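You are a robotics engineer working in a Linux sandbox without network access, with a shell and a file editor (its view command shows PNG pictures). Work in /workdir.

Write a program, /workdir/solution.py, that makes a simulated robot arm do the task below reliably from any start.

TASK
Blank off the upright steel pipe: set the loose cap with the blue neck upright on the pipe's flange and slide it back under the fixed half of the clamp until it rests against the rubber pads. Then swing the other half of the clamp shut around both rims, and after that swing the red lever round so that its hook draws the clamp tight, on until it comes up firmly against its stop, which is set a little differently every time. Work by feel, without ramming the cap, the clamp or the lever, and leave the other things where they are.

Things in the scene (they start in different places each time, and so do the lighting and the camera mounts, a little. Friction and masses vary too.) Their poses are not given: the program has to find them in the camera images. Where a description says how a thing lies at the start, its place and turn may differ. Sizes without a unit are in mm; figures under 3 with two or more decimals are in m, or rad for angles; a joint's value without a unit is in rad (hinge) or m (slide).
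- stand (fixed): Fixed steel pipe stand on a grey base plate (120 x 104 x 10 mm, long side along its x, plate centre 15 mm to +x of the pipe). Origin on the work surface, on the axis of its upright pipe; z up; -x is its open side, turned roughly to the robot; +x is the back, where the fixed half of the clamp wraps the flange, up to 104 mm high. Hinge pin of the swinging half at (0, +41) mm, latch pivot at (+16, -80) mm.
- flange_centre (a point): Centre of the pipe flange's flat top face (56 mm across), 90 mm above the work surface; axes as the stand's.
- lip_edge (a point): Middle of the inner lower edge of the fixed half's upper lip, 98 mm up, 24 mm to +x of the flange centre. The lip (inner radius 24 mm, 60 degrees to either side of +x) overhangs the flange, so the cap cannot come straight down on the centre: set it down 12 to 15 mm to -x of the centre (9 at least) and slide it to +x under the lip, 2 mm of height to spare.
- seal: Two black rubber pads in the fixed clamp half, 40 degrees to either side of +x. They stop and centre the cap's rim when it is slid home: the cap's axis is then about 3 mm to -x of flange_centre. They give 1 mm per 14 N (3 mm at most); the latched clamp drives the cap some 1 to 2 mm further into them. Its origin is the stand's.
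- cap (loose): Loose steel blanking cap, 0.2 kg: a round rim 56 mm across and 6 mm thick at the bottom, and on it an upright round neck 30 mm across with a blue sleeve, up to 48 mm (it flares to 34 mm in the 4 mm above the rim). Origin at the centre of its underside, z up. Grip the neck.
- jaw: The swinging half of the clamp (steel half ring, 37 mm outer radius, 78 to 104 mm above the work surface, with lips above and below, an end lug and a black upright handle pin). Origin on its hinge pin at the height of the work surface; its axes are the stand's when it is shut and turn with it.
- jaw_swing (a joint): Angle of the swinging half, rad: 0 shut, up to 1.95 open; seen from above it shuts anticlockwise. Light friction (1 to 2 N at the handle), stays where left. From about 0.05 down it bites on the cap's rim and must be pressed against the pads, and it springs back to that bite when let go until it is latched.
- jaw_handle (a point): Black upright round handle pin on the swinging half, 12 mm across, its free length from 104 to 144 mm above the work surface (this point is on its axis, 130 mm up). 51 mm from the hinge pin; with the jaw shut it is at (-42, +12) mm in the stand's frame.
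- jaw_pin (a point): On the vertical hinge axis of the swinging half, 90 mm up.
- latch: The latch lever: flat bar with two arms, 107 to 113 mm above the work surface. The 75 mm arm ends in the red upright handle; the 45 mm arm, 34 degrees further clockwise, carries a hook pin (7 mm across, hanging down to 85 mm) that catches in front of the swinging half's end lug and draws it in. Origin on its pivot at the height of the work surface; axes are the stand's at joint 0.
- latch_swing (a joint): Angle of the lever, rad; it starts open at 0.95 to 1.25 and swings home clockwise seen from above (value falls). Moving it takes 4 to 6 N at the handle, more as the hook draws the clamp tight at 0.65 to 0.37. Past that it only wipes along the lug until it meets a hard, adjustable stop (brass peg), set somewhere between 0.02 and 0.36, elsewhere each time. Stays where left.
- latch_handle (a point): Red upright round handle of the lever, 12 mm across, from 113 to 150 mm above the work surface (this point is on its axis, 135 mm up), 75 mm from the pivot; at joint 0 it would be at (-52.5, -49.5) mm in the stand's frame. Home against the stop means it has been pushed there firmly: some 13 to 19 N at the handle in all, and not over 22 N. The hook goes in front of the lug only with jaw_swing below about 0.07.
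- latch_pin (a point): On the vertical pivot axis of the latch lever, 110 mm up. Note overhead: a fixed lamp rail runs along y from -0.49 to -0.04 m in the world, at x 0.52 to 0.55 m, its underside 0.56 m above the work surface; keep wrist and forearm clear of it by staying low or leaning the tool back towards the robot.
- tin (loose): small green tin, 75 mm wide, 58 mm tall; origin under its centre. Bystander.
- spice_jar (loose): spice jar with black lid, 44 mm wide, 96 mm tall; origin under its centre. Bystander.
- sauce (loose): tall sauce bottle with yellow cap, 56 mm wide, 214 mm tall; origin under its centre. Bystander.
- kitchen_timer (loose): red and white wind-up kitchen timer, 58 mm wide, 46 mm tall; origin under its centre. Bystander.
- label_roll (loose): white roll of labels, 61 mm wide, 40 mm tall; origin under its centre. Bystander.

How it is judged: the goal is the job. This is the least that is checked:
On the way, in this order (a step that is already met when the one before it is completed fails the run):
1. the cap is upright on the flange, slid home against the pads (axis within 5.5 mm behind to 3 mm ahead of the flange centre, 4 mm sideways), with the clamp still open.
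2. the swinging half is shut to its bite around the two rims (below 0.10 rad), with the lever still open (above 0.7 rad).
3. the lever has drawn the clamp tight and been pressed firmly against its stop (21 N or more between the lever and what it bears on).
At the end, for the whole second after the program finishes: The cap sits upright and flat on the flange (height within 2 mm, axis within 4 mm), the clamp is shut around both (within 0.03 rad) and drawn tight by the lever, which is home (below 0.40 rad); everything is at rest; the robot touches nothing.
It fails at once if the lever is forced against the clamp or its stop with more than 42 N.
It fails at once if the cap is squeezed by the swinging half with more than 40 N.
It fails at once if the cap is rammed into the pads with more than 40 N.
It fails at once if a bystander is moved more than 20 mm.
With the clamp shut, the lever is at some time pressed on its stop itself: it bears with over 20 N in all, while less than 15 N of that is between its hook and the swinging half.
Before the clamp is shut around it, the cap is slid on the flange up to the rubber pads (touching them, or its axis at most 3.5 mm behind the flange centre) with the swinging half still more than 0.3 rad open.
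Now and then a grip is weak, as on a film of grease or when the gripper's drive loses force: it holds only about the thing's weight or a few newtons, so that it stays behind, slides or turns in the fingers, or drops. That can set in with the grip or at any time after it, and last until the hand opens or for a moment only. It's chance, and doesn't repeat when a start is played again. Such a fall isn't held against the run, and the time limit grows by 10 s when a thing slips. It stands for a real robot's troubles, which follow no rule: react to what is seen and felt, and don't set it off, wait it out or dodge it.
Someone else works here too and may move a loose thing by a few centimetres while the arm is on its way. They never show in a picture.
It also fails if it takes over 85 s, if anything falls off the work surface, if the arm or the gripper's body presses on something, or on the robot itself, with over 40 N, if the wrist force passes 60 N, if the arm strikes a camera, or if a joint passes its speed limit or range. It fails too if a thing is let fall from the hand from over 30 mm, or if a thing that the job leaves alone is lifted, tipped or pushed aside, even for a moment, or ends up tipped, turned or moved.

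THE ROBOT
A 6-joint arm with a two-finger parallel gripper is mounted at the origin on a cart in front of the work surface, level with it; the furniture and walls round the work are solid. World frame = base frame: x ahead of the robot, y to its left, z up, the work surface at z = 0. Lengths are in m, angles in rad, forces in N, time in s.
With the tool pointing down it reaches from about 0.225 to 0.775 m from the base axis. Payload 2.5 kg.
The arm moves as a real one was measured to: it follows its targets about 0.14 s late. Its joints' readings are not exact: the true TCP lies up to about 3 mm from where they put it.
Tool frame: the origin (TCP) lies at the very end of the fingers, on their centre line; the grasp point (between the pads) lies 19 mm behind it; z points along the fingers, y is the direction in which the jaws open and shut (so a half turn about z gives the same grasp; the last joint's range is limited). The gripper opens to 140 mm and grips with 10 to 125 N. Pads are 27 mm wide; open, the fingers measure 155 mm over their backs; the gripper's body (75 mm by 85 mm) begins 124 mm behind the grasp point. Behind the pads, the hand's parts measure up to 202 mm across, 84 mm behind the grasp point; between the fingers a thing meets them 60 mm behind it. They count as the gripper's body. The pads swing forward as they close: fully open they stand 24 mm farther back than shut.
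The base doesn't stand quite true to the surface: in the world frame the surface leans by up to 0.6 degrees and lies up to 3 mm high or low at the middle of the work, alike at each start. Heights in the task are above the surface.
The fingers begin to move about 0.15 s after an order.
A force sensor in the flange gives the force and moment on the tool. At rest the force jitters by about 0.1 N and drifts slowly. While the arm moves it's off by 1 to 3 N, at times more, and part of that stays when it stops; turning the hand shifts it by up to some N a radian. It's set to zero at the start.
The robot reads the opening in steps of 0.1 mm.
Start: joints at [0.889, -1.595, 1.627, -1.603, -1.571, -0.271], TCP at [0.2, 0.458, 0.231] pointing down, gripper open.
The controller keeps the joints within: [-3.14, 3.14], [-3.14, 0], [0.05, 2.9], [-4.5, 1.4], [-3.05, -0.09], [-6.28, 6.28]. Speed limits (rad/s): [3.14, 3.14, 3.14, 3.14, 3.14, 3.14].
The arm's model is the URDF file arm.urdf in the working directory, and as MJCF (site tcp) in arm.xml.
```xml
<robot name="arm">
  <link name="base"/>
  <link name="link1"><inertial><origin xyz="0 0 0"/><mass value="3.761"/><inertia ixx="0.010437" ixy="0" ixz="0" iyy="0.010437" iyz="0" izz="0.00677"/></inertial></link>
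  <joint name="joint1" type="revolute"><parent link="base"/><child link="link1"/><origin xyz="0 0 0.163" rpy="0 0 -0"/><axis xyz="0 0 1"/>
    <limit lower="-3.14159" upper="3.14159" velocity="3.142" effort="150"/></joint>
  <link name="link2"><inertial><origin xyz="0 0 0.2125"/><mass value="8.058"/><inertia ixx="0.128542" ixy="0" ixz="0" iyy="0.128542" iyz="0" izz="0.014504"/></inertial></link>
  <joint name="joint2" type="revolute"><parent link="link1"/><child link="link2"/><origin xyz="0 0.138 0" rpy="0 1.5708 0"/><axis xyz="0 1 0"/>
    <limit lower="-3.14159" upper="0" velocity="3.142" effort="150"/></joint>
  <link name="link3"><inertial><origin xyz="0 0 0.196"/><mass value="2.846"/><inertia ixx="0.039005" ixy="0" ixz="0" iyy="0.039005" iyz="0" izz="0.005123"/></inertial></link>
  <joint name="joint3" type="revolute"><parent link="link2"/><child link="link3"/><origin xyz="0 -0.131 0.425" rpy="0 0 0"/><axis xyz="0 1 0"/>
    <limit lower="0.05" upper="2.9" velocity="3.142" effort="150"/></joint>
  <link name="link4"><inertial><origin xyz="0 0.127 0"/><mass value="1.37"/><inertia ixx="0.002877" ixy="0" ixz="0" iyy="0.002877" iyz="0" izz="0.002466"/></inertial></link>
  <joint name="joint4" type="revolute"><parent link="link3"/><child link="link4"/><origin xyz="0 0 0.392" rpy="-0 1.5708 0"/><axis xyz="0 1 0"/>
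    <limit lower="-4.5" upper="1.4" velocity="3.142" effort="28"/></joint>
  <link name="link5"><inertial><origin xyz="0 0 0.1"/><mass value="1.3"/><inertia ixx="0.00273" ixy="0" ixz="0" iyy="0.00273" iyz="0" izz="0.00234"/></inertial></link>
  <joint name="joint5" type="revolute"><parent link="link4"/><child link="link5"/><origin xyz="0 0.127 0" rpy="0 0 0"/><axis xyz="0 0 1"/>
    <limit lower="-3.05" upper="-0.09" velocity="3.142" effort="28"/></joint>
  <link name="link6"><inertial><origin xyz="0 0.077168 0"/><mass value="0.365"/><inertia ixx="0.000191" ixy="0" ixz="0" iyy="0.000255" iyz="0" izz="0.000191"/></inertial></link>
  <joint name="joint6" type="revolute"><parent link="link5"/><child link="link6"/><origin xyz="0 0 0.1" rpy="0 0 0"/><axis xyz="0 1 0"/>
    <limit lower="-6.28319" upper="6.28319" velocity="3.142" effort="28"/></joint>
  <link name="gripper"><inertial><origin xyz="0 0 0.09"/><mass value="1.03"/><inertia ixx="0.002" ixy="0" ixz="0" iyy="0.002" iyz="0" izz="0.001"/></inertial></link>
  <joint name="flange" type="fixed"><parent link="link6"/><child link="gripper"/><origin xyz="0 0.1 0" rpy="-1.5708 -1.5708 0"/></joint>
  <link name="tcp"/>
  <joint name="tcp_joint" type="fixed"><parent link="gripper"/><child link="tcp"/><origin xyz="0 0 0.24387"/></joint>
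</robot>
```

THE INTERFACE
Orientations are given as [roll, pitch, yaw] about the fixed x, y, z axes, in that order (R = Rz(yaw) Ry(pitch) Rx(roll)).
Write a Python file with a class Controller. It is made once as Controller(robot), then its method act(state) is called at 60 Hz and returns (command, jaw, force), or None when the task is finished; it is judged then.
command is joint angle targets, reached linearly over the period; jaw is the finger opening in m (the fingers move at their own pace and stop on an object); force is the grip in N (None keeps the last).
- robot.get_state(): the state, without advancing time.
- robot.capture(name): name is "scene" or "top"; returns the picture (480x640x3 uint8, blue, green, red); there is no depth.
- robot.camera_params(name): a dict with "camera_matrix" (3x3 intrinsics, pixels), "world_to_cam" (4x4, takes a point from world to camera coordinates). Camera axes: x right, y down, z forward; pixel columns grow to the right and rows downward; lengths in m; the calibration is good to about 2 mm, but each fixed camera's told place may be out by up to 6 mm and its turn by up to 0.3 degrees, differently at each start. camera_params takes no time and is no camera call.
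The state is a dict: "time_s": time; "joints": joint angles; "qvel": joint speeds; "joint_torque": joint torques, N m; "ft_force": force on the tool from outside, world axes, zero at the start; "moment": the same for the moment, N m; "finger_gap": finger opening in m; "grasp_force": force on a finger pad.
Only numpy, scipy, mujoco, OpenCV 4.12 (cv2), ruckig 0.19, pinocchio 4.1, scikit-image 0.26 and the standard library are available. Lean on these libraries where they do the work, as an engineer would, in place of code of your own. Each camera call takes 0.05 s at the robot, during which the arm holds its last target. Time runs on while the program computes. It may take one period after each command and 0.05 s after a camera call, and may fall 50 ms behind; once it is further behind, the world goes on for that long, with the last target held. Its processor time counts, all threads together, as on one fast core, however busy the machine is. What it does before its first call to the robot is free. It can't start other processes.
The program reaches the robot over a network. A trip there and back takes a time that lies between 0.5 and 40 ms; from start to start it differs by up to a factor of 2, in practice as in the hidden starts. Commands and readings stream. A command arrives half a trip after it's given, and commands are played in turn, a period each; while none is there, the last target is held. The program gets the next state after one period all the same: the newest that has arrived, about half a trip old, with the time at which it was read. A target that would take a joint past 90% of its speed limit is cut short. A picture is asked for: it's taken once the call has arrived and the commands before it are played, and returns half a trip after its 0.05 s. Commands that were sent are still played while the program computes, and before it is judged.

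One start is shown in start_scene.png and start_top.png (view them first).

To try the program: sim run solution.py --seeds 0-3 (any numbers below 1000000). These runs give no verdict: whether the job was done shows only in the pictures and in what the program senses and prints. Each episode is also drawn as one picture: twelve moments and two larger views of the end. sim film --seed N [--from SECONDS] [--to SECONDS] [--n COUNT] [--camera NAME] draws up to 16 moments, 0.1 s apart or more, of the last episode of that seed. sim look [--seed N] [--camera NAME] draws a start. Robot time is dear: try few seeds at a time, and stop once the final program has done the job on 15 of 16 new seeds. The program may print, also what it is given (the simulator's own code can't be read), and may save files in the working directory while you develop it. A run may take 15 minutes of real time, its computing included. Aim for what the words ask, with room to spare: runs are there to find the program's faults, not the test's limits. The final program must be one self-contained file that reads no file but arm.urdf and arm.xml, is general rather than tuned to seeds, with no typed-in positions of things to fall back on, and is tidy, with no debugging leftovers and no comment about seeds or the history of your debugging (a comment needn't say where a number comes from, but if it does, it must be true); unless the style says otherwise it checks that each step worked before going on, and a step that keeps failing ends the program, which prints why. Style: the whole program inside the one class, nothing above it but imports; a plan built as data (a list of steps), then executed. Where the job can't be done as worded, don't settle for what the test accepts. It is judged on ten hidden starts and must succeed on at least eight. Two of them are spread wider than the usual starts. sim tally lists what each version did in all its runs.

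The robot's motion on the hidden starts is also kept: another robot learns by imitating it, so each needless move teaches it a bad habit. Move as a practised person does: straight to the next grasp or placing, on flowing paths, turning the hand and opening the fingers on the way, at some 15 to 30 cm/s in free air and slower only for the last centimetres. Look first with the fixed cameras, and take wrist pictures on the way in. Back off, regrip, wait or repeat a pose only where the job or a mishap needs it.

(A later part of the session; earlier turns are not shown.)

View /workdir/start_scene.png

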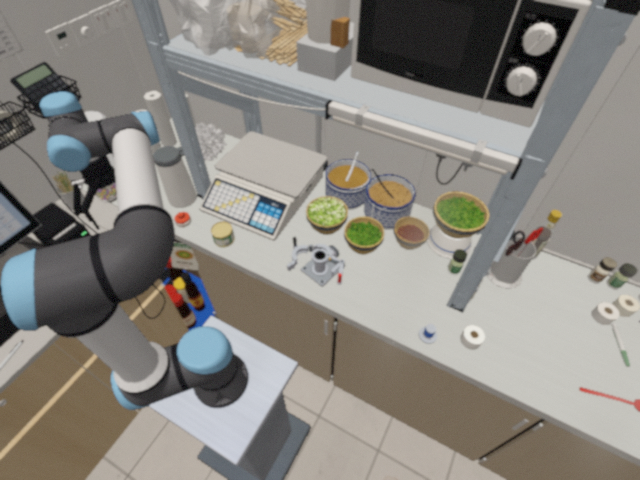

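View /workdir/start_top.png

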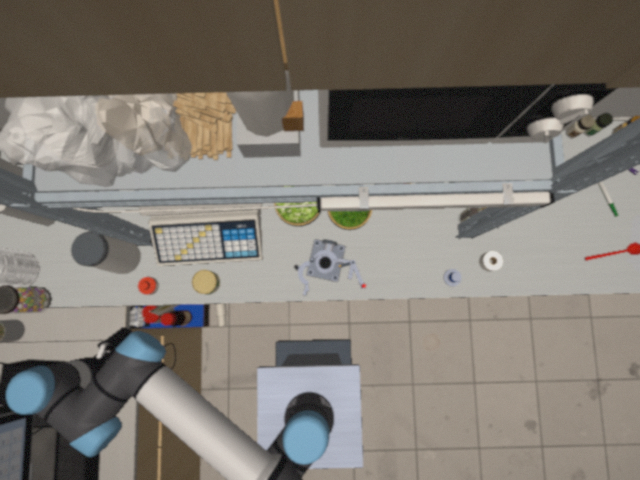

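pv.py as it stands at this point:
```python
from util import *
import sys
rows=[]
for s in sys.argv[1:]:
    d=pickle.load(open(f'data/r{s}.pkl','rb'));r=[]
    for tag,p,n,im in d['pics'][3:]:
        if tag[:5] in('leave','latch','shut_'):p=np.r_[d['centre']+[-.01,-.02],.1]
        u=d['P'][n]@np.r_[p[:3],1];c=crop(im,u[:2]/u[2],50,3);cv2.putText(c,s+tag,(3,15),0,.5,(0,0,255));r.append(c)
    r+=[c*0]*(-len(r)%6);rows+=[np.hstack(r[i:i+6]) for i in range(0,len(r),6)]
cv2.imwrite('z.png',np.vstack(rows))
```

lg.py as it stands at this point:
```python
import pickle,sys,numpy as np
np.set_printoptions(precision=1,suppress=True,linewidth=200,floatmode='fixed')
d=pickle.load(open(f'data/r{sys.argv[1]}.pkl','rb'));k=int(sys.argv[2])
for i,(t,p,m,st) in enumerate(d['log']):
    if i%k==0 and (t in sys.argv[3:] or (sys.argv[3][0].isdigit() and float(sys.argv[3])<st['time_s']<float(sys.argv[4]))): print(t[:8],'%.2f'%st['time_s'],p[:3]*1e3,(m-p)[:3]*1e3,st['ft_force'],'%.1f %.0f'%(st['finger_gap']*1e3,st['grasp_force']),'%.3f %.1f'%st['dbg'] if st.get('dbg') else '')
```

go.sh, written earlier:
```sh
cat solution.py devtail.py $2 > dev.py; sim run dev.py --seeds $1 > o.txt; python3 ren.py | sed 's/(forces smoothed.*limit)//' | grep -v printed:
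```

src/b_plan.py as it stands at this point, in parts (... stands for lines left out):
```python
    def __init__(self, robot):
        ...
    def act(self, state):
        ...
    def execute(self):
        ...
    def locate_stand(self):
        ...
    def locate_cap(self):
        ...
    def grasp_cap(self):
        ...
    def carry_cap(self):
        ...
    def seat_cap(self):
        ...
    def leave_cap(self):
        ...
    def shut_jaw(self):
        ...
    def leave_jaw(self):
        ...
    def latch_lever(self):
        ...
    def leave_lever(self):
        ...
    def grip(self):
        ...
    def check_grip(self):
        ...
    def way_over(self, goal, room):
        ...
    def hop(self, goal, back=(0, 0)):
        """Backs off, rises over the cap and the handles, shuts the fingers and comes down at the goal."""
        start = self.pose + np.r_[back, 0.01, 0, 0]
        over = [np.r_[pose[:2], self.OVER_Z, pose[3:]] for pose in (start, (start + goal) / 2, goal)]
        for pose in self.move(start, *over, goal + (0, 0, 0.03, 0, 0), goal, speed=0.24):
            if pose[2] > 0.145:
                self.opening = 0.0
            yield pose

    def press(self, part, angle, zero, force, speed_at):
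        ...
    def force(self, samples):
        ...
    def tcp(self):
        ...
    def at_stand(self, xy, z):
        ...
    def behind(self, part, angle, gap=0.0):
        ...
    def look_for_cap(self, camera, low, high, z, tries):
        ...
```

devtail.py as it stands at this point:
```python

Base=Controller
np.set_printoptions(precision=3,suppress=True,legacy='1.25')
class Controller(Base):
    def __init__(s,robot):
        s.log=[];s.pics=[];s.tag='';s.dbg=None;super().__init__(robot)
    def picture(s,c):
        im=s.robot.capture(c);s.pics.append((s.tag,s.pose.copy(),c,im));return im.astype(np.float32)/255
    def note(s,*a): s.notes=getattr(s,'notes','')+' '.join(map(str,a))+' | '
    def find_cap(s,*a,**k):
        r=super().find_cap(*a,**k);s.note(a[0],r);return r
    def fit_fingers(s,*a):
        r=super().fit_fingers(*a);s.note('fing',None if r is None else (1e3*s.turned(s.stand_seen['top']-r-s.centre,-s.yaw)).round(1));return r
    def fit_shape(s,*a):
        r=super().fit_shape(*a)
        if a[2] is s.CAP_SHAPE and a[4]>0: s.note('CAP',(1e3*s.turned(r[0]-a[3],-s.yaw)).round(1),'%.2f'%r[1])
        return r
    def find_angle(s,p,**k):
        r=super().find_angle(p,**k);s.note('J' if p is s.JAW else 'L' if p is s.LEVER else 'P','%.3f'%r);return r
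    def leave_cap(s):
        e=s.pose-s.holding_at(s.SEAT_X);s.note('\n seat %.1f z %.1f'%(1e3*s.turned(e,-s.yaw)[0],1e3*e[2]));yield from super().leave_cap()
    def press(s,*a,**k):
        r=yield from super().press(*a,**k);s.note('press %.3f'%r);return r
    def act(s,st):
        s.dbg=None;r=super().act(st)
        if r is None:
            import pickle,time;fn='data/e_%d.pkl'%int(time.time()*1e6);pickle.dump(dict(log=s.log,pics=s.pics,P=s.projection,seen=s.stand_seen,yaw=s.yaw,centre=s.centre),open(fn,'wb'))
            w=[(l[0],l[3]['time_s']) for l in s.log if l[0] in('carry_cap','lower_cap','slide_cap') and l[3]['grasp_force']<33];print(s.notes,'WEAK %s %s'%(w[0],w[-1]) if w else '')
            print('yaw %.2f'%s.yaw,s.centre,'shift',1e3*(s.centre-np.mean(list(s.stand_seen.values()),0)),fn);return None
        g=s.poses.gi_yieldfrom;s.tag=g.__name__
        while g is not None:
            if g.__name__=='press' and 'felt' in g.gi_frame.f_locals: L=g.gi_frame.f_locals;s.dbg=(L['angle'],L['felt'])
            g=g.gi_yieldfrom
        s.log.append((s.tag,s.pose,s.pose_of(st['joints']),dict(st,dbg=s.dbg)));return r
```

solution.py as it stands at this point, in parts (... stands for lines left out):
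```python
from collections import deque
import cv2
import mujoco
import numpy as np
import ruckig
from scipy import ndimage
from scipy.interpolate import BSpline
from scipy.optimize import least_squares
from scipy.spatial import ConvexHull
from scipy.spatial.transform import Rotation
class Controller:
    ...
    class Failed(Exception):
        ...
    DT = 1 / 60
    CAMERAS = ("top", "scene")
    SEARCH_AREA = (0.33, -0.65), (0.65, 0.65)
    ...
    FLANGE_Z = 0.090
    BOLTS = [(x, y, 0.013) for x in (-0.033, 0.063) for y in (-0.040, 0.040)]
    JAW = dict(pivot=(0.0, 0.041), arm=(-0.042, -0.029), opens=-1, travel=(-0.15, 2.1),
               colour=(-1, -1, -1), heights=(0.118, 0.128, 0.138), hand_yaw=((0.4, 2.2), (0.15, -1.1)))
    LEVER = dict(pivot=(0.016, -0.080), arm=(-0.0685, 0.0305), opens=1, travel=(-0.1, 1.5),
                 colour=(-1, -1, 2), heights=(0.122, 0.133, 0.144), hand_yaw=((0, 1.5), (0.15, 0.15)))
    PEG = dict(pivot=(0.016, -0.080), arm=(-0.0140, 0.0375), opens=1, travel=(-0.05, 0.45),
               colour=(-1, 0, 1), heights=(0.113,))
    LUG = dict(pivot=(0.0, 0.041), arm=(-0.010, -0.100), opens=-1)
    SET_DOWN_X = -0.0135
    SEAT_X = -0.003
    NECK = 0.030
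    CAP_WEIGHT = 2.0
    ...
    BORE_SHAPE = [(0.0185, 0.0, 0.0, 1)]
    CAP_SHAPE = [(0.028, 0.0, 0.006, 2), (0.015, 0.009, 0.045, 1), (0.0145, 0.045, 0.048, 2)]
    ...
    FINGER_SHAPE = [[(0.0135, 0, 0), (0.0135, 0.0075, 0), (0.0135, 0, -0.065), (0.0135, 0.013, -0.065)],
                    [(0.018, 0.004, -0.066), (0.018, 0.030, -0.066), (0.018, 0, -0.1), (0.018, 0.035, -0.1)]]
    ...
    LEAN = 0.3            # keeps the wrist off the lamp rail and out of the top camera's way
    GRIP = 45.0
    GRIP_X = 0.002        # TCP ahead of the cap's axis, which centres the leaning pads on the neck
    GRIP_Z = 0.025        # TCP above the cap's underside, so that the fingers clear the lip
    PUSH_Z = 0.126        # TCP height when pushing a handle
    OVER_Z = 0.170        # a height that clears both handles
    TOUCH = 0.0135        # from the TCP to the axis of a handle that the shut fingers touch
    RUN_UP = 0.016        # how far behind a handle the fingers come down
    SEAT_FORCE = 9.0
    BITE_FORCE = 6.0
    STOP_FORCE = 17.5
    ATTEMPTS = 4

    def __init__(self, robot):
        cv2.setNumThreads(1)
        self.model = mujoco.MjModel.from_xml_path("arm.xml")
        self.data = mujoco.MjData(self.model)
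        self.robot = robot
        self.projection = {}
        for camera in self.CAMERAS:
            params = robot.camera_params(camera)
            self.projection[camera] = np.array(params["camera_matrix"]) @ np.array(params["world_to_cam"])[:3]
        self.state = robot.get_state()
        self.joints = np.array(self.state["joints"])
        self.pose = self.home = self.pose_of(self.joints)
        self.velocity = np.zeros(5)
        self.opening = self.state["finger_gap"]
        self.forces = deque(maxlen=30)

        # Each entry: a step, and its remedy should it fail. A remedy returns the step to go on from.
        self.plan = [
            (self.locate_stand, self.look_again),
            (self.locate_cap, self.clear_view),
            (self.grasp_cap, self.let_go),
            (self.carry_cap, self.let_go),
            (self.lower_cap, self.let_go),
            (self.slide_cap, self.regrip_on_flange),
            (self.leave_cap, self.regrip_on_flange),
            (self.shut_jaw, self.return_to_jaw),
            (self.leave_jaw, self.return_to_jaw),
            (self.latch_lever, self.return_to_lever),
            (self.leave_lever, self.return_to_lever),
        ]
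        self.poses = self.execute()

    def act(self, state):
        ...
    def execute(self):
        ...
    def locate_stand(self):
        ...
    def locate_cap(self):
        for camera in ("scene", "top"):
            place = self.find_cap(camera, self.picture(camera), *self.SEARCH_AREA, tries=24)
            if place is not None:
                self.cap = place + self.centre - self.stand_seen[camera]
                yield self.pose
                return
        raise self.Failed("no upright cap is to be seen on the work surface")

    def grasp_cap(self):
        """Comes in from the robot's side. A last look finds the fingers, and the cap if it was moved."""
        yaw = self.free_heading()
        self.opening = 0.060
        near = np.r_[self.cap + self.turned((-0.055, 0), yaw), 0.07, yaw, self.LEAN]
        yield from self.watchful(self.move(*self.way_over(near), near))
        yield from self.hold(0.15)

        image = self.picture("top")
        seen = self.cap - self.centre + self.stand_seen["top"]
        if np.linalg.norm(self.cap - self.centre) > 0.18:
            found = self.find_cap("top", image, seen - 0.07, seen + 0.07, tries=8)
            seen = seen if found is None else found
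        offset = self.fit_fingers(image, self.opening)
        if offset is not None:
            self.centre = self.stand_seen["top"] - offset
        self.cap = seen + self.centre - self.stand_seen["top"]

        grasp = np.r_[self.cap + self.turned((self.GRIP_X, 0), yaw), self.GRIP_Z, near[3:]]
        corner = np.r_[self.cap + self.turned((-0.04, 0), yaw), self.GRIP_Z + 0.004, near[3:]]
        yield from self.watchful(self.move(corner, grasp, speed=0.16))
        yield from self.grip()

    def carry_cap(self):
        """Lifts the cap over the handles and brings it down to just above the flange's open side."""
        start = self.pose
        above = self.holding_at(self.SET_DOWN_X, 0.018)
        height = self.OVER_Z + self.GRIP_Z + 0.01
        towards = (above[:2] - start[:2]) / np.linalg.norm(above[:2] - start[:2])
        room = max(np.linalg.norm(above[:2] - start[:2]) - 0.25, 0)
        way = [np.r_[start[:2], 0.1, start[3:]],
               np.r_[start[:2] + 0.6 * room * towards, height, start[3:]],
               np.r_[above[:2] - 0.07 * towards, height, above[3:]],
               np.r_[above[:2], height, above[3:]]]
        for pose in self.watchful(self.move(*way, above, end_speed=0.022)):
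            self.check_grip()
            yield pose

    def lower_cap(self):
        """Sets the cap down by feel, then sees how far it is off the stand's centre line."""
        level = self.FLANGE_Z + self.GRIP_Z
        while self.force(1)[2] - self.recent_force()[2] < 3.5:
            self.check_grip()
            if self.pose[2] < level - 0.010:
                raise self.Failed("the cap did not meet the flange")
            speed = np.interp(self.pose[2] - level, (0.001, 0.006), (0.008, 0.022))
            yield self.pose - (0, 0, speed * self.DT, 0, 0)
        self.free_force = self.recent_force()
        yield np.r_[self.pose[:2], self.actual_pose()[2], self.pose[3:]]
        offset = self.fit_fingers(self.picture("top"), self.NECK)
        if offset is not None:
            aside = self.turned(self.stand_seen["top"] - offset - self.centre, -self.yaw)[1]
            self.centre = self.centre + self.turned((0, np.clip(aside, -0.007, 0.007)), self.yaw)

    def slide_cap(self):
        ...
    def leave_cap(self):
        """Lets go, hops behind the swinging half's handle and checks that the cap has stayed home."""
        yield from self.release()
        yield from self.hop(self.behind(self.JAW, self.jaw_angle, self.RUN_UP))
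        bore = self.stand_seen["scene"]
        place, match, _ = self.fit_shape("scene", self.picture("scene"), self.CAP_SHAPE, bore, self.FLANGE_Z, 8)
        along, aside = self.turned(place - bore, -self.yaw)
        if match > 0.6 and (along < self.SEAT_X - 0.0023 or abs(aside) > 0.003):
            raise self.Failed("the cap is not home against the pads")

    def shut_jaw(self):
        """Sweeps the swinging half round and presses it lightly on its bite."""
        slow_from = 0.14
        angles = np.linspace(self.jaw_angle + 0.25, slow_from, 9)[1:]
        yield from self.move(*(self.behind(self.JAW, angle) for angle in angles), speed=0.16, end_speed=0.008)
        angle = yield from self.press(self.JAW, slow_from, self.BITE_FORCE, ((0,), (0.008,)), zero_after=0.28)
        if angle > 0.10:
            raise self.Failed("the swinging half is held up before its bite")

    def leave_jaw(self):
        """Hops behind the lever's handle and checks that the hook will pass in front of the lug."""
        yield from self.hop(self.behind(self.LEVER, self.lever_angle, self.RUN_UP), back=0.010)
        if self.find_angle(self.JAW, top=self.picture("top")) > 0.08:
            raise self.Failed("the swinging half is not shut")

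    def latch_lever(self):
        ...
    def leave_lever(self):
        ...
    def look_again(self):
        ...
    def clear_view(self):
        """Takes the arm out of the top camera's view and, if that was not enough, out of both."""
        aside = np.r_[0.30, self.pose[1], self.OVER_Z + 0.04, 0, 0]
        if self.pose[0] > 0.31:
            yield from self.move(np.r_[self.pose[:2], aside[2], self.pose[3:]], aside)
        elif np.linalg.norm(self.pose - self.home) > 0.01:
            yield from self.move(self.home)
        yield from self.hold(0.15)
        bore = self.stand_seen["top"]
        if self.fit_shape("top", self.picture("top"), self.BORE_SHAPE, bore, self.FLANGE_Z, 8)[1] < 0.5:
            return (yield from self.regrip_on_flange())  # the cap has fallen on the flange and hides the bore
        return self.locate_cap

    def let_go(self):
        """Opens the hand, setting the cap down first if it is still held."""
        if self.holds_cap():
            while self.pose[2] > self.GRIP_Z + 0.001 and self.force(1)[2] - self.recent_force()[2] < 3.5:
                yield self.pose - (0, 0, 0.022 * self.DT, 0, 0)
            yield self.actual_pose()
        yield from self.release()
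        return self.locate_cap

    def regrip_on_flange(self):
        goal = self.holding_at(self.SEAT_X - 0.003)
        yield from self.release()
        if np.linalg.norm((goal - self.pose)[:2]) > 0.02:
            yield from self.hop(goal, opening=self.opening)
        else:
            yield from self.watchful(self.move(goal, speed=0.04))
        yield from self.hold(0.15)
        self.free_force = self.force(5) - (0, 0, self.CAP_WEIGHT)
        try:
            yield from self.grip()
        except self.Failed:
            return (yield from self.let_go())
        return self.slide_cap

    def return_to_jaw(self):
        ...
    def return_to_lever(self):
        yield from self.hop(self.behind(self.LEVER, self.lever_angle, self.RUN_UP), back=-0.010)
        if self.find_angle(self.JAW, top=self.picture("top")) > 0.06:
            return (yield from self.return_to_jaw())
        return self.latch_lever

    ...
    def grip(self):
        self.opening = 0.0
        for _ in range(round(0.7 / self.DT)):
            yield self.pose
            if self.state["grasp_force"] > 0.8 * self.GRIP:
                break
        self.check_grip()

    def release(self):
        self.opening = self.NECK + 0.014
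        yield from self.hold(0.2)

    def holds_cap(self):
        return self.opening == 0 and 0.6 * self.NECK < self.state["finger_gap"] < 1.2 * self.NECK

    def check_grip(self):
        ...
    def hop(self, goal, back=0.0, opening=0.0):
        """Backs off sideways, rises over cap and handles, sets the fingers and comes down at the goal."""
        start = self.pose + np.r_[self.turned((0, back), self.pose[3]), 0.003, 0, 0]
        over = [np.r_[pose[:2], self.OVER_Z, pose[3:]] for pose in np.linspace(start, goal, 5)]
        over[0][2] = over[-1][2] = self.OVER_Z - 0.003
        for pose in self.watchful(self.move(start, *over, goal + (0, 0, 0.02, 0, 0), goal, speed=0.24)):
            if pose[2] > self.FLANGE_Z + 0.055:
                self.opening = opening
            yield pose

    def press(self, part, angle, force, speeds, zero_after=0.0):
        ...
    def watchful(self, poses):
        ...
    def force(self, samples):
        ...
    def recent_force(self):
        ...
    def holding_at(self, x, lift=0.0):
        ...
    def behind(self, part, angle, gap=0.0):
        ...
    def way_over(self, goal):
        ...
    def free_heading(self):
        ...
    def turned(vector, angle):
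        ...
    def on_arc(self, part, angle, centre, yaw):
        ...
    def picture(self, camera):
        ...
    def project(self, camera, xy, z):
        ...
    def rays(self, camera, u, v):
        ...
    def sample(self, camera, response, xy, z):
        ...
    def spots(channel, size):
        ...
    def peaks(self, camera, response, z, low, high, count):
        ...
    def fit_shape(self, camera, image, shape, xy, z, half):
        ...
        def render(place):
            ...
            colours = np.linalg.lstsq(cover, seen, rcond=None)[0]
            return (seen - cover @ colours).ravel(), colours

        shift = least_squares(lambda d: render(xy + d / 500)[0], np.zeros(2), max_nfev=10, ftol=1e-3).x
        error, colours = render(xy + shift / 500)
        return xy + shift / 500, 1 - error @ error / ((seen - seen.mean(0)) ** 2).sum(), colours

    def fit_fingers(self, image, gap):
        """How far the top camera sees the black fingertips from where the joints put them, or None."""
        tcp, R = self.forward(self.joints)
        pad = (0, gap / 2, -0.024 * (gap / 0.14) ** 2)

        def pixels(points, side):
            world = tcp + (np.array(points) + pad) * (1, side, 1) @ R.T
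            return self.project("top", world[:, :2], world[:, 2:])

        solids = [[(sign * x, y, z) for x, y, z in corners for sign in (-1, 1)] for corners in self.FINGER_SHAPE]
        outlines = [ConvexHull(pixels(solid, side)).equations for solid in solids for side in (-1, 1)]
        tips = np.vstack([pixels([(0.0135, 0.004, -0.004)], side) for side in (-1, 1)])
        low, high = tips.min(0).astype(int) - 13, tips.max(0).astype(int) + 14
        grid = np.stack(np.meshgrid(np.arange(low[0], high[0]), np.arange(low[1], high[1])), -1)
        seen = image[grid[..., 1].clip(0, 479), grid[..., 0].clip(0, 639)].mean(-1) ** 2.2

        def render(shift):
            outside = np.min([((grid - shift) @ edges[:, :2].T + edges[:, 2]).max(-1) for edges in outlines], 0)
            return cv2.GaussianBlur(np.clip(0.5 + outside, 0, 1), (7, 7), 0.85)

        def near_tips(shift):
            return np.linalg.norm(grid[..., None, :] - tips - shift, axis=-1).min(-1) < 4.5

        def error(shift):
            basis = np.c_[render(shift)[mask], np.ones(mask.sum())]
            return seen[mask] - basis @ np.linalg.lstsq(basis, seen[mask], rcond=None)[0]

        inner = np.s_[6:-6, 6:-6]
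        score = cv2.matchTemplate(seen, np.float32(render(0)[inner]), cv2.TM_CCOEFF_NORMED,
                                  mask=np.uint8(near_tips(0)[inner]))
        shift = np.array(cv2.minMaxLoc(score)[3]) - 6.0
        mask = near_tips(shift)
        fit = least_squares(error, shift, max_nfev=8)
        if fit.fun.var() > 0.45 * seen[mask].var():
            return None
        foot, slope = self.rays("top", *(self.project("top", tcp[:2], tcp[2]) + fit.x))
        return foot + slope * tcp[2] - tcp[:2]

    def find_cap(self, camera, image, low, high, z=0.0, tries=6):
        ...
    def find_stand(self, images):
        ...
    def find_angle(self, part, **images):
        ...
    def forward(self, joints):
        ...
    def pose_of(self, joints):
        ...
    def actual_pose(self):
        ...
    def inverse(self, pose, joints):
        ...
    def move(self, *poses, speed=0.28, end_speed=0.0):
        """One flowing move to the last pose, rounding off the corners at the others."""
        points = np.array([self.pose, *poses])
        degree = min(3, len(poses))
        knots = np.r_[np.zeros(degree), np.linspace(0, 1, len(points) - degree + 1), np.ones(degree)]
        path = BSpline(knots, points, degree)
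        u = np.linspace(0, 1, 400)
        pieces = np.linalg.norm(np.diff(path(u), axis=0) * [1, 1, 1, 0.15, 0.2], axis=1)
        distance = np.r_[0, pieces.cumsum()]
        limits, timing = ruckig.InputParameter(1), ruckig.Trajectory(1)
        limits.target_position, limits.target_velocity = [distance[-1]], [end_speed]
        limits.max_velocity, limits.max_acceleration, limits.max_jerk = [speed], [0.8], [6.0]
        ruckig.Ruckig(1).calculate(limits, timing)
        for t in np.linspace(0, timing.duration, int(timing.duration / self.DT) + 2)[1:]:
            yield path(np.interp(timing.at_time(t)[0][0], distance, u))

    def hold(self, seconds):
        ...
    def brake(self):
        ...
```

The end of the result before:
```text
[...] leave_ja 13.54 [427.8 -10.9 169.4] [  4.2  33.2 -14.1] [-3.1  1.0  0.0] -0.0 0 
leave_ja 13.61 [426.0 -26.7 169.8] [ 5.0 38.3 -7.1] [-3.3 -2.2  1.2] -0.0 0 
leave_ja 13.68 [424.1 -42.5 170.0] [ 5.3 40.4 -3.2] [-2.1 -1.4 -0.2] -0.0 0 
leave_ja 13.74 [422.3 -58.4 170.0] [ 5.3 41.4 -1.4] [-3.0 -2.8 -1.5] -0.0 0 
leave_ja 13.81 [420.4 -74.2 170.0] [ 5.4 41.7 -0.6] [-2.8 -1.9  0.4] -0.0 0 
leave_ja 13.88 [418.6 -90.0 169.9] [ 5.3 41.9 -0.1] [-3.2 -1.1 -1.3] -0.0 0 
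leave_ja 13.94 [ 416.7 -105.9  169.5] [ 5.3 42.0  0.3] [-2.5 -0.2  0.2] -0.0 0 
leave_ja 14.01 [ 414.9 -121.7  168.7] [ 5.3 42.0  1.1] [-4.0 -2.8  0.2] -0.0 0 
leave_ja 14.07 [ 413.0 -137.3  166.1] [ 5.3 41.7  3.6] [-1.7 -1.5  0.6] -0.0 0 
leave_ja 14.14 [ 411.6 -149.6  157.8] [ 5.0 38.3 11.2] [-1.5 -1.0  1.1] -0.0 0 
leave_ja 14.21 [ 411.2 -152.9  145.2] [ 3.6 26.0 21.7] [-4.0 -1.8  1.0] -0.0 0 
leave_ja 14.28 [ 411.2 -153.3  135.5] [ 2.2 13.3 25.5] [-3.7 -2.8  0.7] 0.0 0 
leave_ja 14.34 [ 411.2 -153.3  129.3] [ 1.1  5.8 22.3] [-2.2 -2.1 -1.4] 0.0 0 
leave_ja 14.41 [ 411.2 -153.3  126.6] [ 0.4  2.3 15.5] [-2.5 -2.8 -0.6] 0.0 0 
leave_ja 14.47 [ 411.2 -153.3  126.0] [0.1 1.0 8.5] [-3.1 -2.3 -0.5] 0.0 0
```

```bash
cd /workdir; cat > ed.py <<'E'
s=open('solution.py').read()
def R(x,y):
    global s
    assert x in s,x
    s=s.replace(x,y);open('solution.py','w').write(s)
def B(a,b,y):
    i=s.index(a);R(s[i:s.index(b,i)],y)
E
python3 - <<'E'
from ed import R,B
R('RUN_UP = 0.016','RUN_UP = 0.019')
R('        over[0][2] = over[-1][2] = self.OVER_Z - 0.003\n','')
R('*over, goal + (0, 0, 0.02, 0, 0), goal','*over, goal + (0, 0, 0.03, 0, 0), goal')
R('back=0.010','back=0.014');R('back=-0.010','back=-0.014')
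R('np.linspace(self.jaw_angle + 0.25,','np.linspace(self.jaw_angle + 0.35,')
R('''        distance = np.r_[0, pieces.cumsum()]
''','''        heading = np.diff(path(u)[:, :3], axis=0) / pieces[:, None]
        curvature = np.linalg.norm(np.gradient(heading, axis=0), axis=1) / pieces
        # Tight bends count as longer than they are, which slows the hand in them.
        stretch = ndimage.gaussian_filter1d(np.clip(speed * np.sqrt(curvature / 1.8), 1, 3), 12)
        distance = np.r_[0, (pieces * stretch).cumsum()]
''')
R('[1, 1, 1, 0.15, 0.2], axis=1)','[1, 1, 1, 0.16, 0.2], axis=1) + 1e-9')
B('        towards = (above','        for pose in self.watchful(self.move(*way','''        span = above[:2] - start[:2]
        length = max(np.linalg.norm(span), 0.25)
        way = [np.r_[start[:2], (start[2] + height) / 2, start[3:]],
               np.r_[start[:2] + 0.6 * (1 - 0.25 / length) * span, height, start[3:]],
               np.r_[above[:2] - 0.07 / length * span, height, above[3:]],
               np.r_[above[:2], height, above[3:]]]
''')
B('        level = self.FLANGE_Z + self.GRIP_Z\n        while','        offset = self.fit_fingers(self.picture','''        if (yield from self.touch_down()) > 0.011:  # as high as the lip: come down further back
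            back = self.turned((-0.009, 0), self.yaw)
            yield from self.move(self.pose + (0, 0, 0.003, 0, 0), self.pose + np.r_[back, 0.003, 0, 0], speed=0.03)
            yield from self.touch_down()
''')
R('    def release(self):','''    def touch_down(self):
        """Lowers the cap until it rests on something, and returns how far above the flange's height."""
        level = self.FLANGE_Z + self.GRIP_Z
        while self.force(1)[2] - self.recent_force()[2] < 3.5:
            self.check_grip()
            if self.pose[2] < level - 0.010:
                raise self.Failed("the cap did not meet the flange")
            speed = np.interp(self.pose[2] - level, (0.001, 0.006), (0.008, 0.022))
            yield self.pose - (0, 0, speed * self.DT, 0, 0)
        self.free_force = self.recent_force()
        yield np.r_[self.pose[:2], self.actual_pose()[2], self.pose[3:]]
        return self.pose[2] - level

    def release(self):''')
R('''stayed home."""
''','''stayed home."""
        yield self.pose - np.r_[self.turned((0.001, 0), self.yaw), 0, 0, 0]  # or the pads would spring it back
        yield from self.hold(0.1)
''')
B('    def let_go','        yield from self.release()\n        if np.linalg','''    def recover_cap(self):
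        """Goes on from wherever the cap now is: still in the hand, on the flange or on the work surface."""
        if self.holds_cap():
            return self.carry_cap
        if np.linalg.norm(self.pose[:2] - self.centre) < 0.025:
            return (yield from self.regrip_on_flange(self.SET_DOWN_X))
        yield from self.release()
        return self.locate_cap

    def regrip_on_flange(self, x=SEAT_X - 0.003):
        goal = self.holding_at(x)
''')
R('''            return (yield from self.let_go())
''','''            return self.locate_cap
''')
R('self.let_go)','self.recover_cap)')
R('''            if place is not None:
                self.cap''','''            if place is not None and np.linalg.norm(place - self.stand_seen[camera]) > 0.08:
                self.cap''')
R('0.6 * self.NECK','0.75 * self.NECK')
R('image, gap):','image, gap, least_match):');R('if fit.fun.var() > 0.45 * seen[mask].var():','if 1 - fit.fun.var() / seen[mask].var() < least_match:')
R('(image, self.opening)','(image, self.opening, least_match=0.9)');R('"top"), self.NECK)','"top"), self.NECK, least_match=0.55)')
R('np.array(cv2.minMaxLoc(score)[3])','np.array(cv2.minMaxLoc(np.nan_to_num(score, posinf=0))[3])')
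E
sed -i 's/def fit_fingers(s,\*a):/def fit_fingers(s,*a,**k):/; s/fit_fingers(\*a)/fit_fingers(*a,**k)/' devtail.py
cat > inj.py <<'E'
B2=Controller
class Controller(B2):
    def locate_stand(s):
        yield from super().locate_stand()
        s.mode=min([(.224,'nofit'),(-.202,'ahead'),(.04,'behind'),(-.06,'side'),(-.112,'jaw'),(.144,'drop')],key=lambda m:abs(m[0]-s.yaw))[1];print('MODE',s.mode)
    def fit_fingers(s,im,gap,**k):
        if s.mode=='nofit' and gap>.04: return None
        return super().fit_fingers(im,gap,**k)
    def find_cap(s,c,*a,**k):
        r=super().find_cap(c,*a,**k);o=dict(ahead=(-.010,0),behind=(.011,0),side=(0,.026)).get(s.mode)
        if c=='top' and o: r=r+o;s.mode=''
        return r
    def press(s,p,*a,**k):
        if s.mode=='jaw': s.mode='';return 0
        return (yield from super().press(p,*a,**k))
    def carry_cap(s):
        if s.mode=='drop':
            s.mode='';g=s.pose.copy();g[:2]=s.centre+(-.045,-.19)
            yield from s.move((g+s.pose)/2+(0,0,.03,0,0),g+(0,0,.01,0,0));s.opening=.05;yield from s.hold(.4);yield from s.move(g+(0,0,.17,0,0),g+(0,.04,.17,0,0));s.opening=0;yield from s.hold(.5);s.check_grip()
        yield from super().carry_cap()
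E
sh go.sh 1,2,3,5,6,8 inj.py;  python3 an.py 1 2 3 5 6 8
```

```text
seed 1: ran (21.82 s, 0.14 s of it while the program computed)
  peaks : {'wrist_N': 17.33, 'joint_speed': 0.59}
    MODE nofit
    done: the pipe is capped and the clamp is latched
    J 1.646 | L 1.124 | P 0.098 | scene [0.416 0.305] | top [0.41 0.31] | fing [ 3.2 -5.5] | 
     seat 0.9 z 1.0 | CAP [-3.1  0.2] 0.78 | press -0.002 | J 0.034 | press 0.035 | L 0.108 | J 0.014 |  
    yaw 0.22 [ 0.478 -0.024] shift [ 1.212 -5.319] data/e_1799216481815640.pkl
seed 2: ran (26.26 s, 0.14 s of it while the program computed)
  peaks : {'wrist_N': 17.54, 'joint_speed': 0.58}; upsets: ['cap was moved 19 mm at 1.4 s']
    MODE ahead
    slide_cap failed at 9.2 s: the cap is held up short of the pads
    slide_cap failed at 11.7 s: the pads were not felt
    done: the pipe is capped and the clamp is latched
    J 1.786 | L 1.084 | P 0.246 | scene [0.402 0.374] | top [0.427 0.361] | fing [ 0.5 -4.6] | fing [ 2.2 -0.8] | 
     seat -1.0 z 0.6 | CAP [-3.4 -0.9] 0.77 | press 0.004 | J 0.022 | press 0.173 | L 0.240 | J 0.014 |  
    yaw -0.20 [ 0.471 -0.011] shift [-0.628 -5.374] data/e_1799216492421079.pkl
seed 3: ran (23.82 s, 0.13 s of it while the program computed)
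  peaks : {'wrist_N': 16.98, 'joint_speed': 0.59}; upsets: ['cap was moved 25 mm at 1.0 s']
    MODE behind
    slide_cap failed at 9.3 s: the pads were not felt
    done: the pipe is capped and the clamp is latched
    J 1.558 | L 1.104 | P 0.266 | scene [0.428 0.354] | top [0.417 0.373] | fing [1.7 3.1] | fing [ 3.2 -2.1] | 
     seat 1.4 z 0.5 | CAP [-2.9 -0.5] 0.79 | press 0.001 | J 0.042 | press 0.199 | L 0.284 | J 0.014 |  
    yaw 0.04 [ 0.472 -0.087] shift [1.649 1.044] data/e_1799216483050670.pkl
seed 5: ran (27.37 s, 0.15 s of it while the program computed)
  peaks : {'wrist_N': 16.74, 'joint_speed': 0.59}
    MODE jaw
    leave_jaw failed at 16.0 s: the swinging half is not shut
    done: the pipe is capped and the clamp is latched
    J 1.738 | L 1.032 | P 0.302 | scene [ 0.403 -0.388] | top [ 0.402 -0.387] | fing [ 2.4 -3.8] | fing [1.6 3. ] | 
     seat 1.5 z -0.2 | CAP [-2.   0.8] 0.80 | J 0.174 | press -0.021 | J 0.054 | press 0.258 | L 0.312 | J 0.022 |  
    yaw -0.11 [ 0.47  -0.069] shift [ 2.265 -0.992] data/e_1799216485712831.pkl
seed 6: ran (40.1 s, 0.7 s of it while the program computed)
  peaks : {'wrist_N': 17.28, 'joint_speed': 0.58}
    MODE side
    grasp_cap failed at 5.8 s: the cap's neck is not between the fingers
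    locate_cap failed at 6.0 s: no upright cap is to be seen on the work surface
    locate_cap failed at 8.0 s: no upright cap is to be seen on the work surface
    slide_cap failed at 23.1 s: the pads were not felt
    slide_cap failed at 26.1 s: the pads were not felt
    done: the pipe is capped and the clamp is latched
    J 1.502 | L 0.988 | P 0.302 | scene [ 0.445 -0.34 ] | top [ 0.439 -0.347] | fing [-3.1 -4.8] | scene None | top None | scene None | top None | scene [ 0.488 -0.314] | top [ 0.482 -0.32 ] | fing [0.6 0.1] | fing [ 2.3 -0.3] | 
     seat -0.1 z 0.5 | CAP [-3.3 -0.2] 0.80 | press 0.005 | J 0.026 | press 0.235 | L 0.296 | J 0.014 |  
    yaw -0.06 [0.475 0.   ] shift [-2.763 -4.875] data/e_1799216524266072.pkl
seed 8: ran (29.38 s, 0.25 s of it while the program computed)
  peaks : {'wrist_N': 17.88, 'joint_speed': 0.56}; upsets: ['cap was moved 16 mm at 3.6 s']
    MODE drop
    carry_cap failed at 8.9 s: the cap's neck is not between the fingers
    done: the pipe is capped and the clamp is latched
    J 1.294 | L 1.072 | P 0.126 | scene [ 0.416 -0.388] | top [ 0.42  -0.373] | fing [-1.4  3. ] | scene [ 0.426 -0.152] | top [ 0.42 -0.15] | fing [0.1 1. ] | fing [ 1.8 -0.6] | 
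     seat 0.8 z 0.5 | CAP [-2.6 -0.4] 0.82 | press 0.000 | J 0.042 | press 0.069 | L 0.136 | J 0.018 |  WEAK ('carry_cap', 7.0667) ('carry_cap', 8.9167)
    yaw 0.14 [0.473 0.048] shift [-1.782  3.15 ] data/e_1799216509575564.pkl
6 run

1 approach 205 carry 23 hop1 15 hop2 5 7 rail 147 q3 2.32 vmax leave_cap 5 bite 7.3 fric 5.6 draw 5.9 stop 17.1 drift -0.5 
2 approach 235 carry 26 hop1 14 hop2 4 7 rail 88 q3 2.34 vmax leave_cap 5 bite 6.9 fric 5.5 draw 6.2 stop 17.0 drift 0.1 
3 approach 313 carry 24 hop1 14 hop2 5 7 rail 140 q3 2.32 vmax leave_cap 5 bite 7.0 fric 5.9 draw 6.3 stop 16.9 drift -0.0 
5 approach 46 carry 27 hop1 15 hop2 -3 7 rail 104 q3 2.31 vmax leave_cap 5 bite 6.7 fric 4.9 draw 6.5 stop 16.8 drift 0.5 
6 approach 24 carry 28 hop1 14 hop2 5 7 rail 128 q3 2.30 vmax leave_cap 5 bite 6.9 fric 4.5 draw 6.3 stop 16.9 drift 0.1 
8 approach 19 carry 8 hop1 15 hop2 4 7 rail 166 q3 2.47 vmax leave_cap 5 bite 7.2 fric 5.7 draw 6.0 stop 17.1 drift -0.2 grasp_c 7.6 carry_c 5.2 recover 0.2 lower_c 1.2 slide_c 1.5 leave_c 1.8 shut_ja 2.6 leave_j 1.6 latch_l 4.5 leave_l 0.8
```

```bash
cd /workdir; python3 pv.py 6; python3 lg.py 6 10 16 28
```

View /workdir/z.png

```text
grasp_ca 16.16 [ 428.0 -322.4   65.9] [-1.6 -0.1  4.0] [ 3.4 -5.4  2.5] 60.1 0 
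grasp_ca 16.32 [ 439.3 -321.6   47.7] [-10.3  -1.0  16.8] [ 3.1 -6.6  2.3] 60.1 0 
grasp_ca 16.49 [ 459.8 -320.9   31.7] [-19.6  -0.9  16.3] [ 4.2 -4.7  1.9] 60.1 0 
grasp_ca 16.66 [ 480.4 -320.7   25.5] [-20.4  -0.4   7.3] [ 4.5 -6.8  1.7] 60.1 0 
grasp_ca 16.82 [ 484.8 -320.6   25.0] [-6.4 -0.0  1.3] [ 4.4 -4.9  2.1] 60.1 0 
grasp_ca 16.99 [ 484.8 -320.6   25.0] [-0.8  0.1  0.1] [ 3.6 -5.7  1.9] 60.1 0 
carry_ca 17.16 [ 484.8 -320.6   25.0] [ 0.0 -0.0  0.1] [ 6.2 -5.8  7.3] 26.7 46 
carry_ca 17.32 [ 484.8 -320.6   31.0] [ 0.0 -0.1 -5.7] [ 3.3 -5.3  0.2] 26.7 46 
carry_ca 17.49 [ 484.7 -319.6   57.5] [ -0.2  -0.7 -25.1] [ 5.7 -5.3 -1.4] 26.7 46 
carry_ca 17.66 [ 484.3 -313.2  101.2] [  0.2  -5.9 -42.4] [ 3.4 -5.5 -2.5] 26.7 46 
carry_ca 17.82 [ 483.1 -296.0  144.3] [  1.2 -16.6 -43.7] [ 3.9 -6.4 -0.3] 26.7 46 
carry_ca 17.99 [ 481.0 -263.4  176.9] [  2.3 -31.7 -34.1] [ 4.0 -6.4  1.6] 26.7 46 
carry_ca 18.16 [ 478.2 -220.5  194.2] [  3.1 -42.3 -19.3] [ 4.4 -9.7  0.6] 26.7 46 
carry_ca 18.32 [ 475.2 -174.7  201.9] [  3.4 -45.8  -9.0] [ 2.8 -6.2 -0.5] 26.7 46 
carry_ca 18.49 [ 472.2 -128.3  204.6] [  3.5 -46.6  -3.4] [ 4.0 -5.4  1.1] 26.7 46 
carry_ca 18.66 [469.2 -81.9 205.0] [  3.5 -46.7  -0.8] [ 5.0 -6.9  1.0] 26.7 46 
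carry_ca 18.82 [466.1 -35.7 201.3] [  3.5 -46.5   3.4] [ 3.8 -5.2  0.3] 26.7 46 
carry_ca 18.99 [464.1  -4.1 172.6] [  2.8 -32.8  26.4] [ 3.5 -5.5  3.1] 26.7 46 
carry_ca 19.16 [463.7   1.2 143.0] [ 1.0 -8.7 29.0] [ 2.4 -5.3  0.3] 26.7 46 
carry_ca 19.32 [463.7   1.4 133.4] [-0.1 -1.1 11.6] [ 4.0 -5.9 -0.9] 26.7 46 
lower_ca 19.49 [463.7   1.4 129.7] [-0.2 -0.1  4.4] [ 4.0 -5.8  0.6] 26.8 43 
lower_ca 19.66 [463.7   1.4 126.0] [-0.2  0.0  3.6] [ 4.3 -5.6  1.2] 26.8 43 
lower_ca 19.82 [463.7   1.4 122.4] [-0.1  0.0  3.6] [ 4.4 -6.1  1.0] 26.8 43 
lower_ca 19.99 [463.7   1.4 119.0] [-0.1  0.0  3.3] [ 4.0 -5.5  1.4] 26.8 43 
lower_ca 20.16 [463.7   1.4 116.8] [-0.2  0.1  2.2] [ 4.4 -5.5  1.1] 26.8 43 
lower_ca 20.32 [463.7   1.4 115.3] [-0.2  0.1  1.4] [ 3.6 -5.7  0.8] 26.8 43 
lower_ca 20.49 [463.7   1.4 114.0] [-0.2  0.0  1.2] [ 3.6 -5.6  1.3] 26.8 43 
slide_ca 20.66 [463.9   1.4 114.1] [-0.1  0.1 -0.0] [ 3.1 -5.7  5.8] 26.8 43 
slide_ca 20.89 [465.3   1.1 114.1] [-1.2  0.2 -0.0] [ 3.3 -6.0  2.7] 26.8 43 
slide_ca 21.06 [466.7   0.9 114.0] [-1.4  0.1  0.1] [ 3.1 -6.3  2.3] 26.8 43 
slide_ca 21.23 [468.2   0.8 114.0] [-1.4  0.1  0.1] [ 3.6 -5.7  2.4] 26.8 43 
slide_ca 21.39 [469.7   0.8 113.9] [-1.4  0.1  0.1] [ 3.7 -5.6  3.6] 26.8 43 
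slide_ca 21.56 [471.1   0.7 114.0] [-1.4  0.1  0.1] [ 2.8 -6.1  3.7] 26.8 43 
slide_ca 21.73 [472.5   0.6 114.0] [-1.4  0.0  0.1] [ 2.9 -5.6  4.1] 26.8 43 
slide_ca 21.89 [473.9   0.5 114.0] [-1.4  0.1  0.1] [ 3.1 -5.8  3.7] 26.8 43 
slide_ca 22.06 [475.3   0.4 114.0] [-1.3  0.0  0.1] [ 3.0 -5.7  3.2] 26.8 43 
slide_ca 22.23 [476.6   0.3 114.0] [-1.3  0.0  0.2] [ 2.7 -5.7  3.8] 26.8 43 
slide_ca 22.39 [477.6   0.3 114.1] [-1.0  0.2  0.0] [ 0.0 -4.3  5.4] 26.8 43 
slide_ca 22.56 [478.5   0.2 114.2] [-0.9  0.2 -0.1] [-0.4 -3.6  5.2] 26.8 44 
slide_ca 22.73 [479.3   0.2 114.2] [-0.9  0.3 -0.1] [-0.4 -3.0  4.7] 26.8 44 
slide_ca 22.89 [480.1   0.1 114.3] [-0.9  0.3 -0.1] [-0.3 -3.1  5.0] 26.8 44 
slide_ca 23.06 [480.9   0.1 114.4] [-0.9  0.3 -0.1] [-0.4 -3.4  5.2] 26.8 45 
regrip_o 23.23 [481.2   0.1 114.4] [-0.5  0.3 -0.1] [-0.0 -3.7  5.4] 26.8 43 
regrip_o 23.39 [481.1   0.1 114.4] [ 0.0  0.1 -0.0] [ 3.1 -6.0  2.5] 40.9 0 
regrip_o 23.56 [475.9   0.4 114.7] [ 4.7 -0.3 -0.3] [ 4.1 -6.0  2.3] 44.0 0 
regrip_o 23.73 [471.2   0.7 115.0] [ 4.5 -0.3 -0.3] [ 3.6 -6.6  2.1] 44.0 0 
regrip_o 23.89 [471.2   0.7 115.0] [ 0.7  0.0 -0.0] [ 4.3 -5.8  1.6] 44.0 0 
regrip_o 24.06 [471.2   0.7 115.0] [ 0.1 -0.0  0.0] [ 4.9 -6.1  1.6] 44.0 0 
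slide_ca 24.23 [471.7   0.6 115.1] [-0.3  0.0  0.2] [ 2.3 -5.3  6.3] 26.5 45 
slide_ca 24.39 [472.6   0.6 115.3] [-0.9  0.2 -0.0] [ 1.2 -4.5  6.0] 26.5 45 
slide_ca 24.56 [473.5   0.5 115.5] [-1.0  0.3 -0.1] [ 0.5 -4.1  5.2] 26.5 46 
slide_ca 24.73 [474.4   0.5 115.6] [-1.0  0.3 -0.1] [ 0.1 -4.0  5.4] 26.5 46 
slide_ca 24.89 [475.2   0.4 115.8] [-0.9  0.3 -0.1] [ 0.8 -3.9  4.7] 26.7 44 
slide_ca 25.06 [476.1   0.4 115.9] [-1.0  0.3 -0.2] [ 0.5 -3.5  4.9] 26.8 41 
slide_ca 25.23 [477.0   0.3 116.1] [-1.0  0.3 -0.2] [ 0.5 -3.5  5.2] 26.8 41 
slide_ca 25.39 [477.8   0.3 116.2] [-1.0  0.4 -0.2] [ 0.5 -3.4  5.0] 26.8 41 
slide_ca 25.56 [478.7   0.2 116.3] [-1.0  0.4 -0.2] [ 0.7 -3.4  4.8] 26.8 41 
slide_ca 25.73 [479.5   0.2 116.5] [-1.0  0.3 -0.2] [ 0.3 -3.1  4.4] 26.8 41 
slide_ca 25.89 [480.4   0.1 116.6] [-1.0  0.4 -0.2] [ 0.4 -3.2  4.7] 26.9 41 
slide_ca 26.06 [481.2   0.1 116.7] [-1.0  0.4 -0.2] [ 0.1 -3.1  4.7] 26.9 41 
regrip_o 26.23 [481.2   0.1 116.7] [-0.3  0.4 -0.1] [ 0.5 -3.1  4.3] 26.9 41 
regrip_o 26.39 [479.9   0.1 116.5] [ 1.3 -0.1  0.2] [ 3.8 -6.0  1.9] 44.0 0 
regrip_o 26.56 [473.7   0.5 115.4] [ 5.5 -0.3  0.9] [ 4.1 -6.1  2.1] 44.0 0 
regrip_o 26.73 [471.2   0.7 115.0] [ 2.7 -0.2  0.5] [ 4.7 -5.9  2.1] 44.0 0 
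regrip_o 26.89 [471.2   0.7 115.0] [0.3 0.0 0.1] [ 4.6 -5.7  2.2] 44.0 0 
regrip_o 27.06 [471.2   0.7 115.0] [0.0 0.0 0.0] [ 4.3 -5.9  2.2] 41.7 0 
slide_ca 27.23 [472.2   0.6 115.1] [-0.7  0.0  0.2] [ 3.1 -6.0  5.5] 26.5 46 
slide_ca 27.39 [473.5   0.5 115.2] [-1.2  0.0  0.1] [ 1.8 -5.7  5.7] 26.5 46 
slide_ca 27.56 [474.1   0.5 115.5] [-0.7  0.0 -0.1] [-4.6 -4.3 11.0] 26.5 46 
leave_ca 27.73 [473.1   0.5 115.5] [ 0.3 -0.0 -0.0] [-1.3 -4.8  5.9] 26.5 46 
leave_ca 27.89 [473.1   0.5 115.5] [-0.1  0.1 -0.1] [ 2.5 -5.3  0.4] 28.9 8
```

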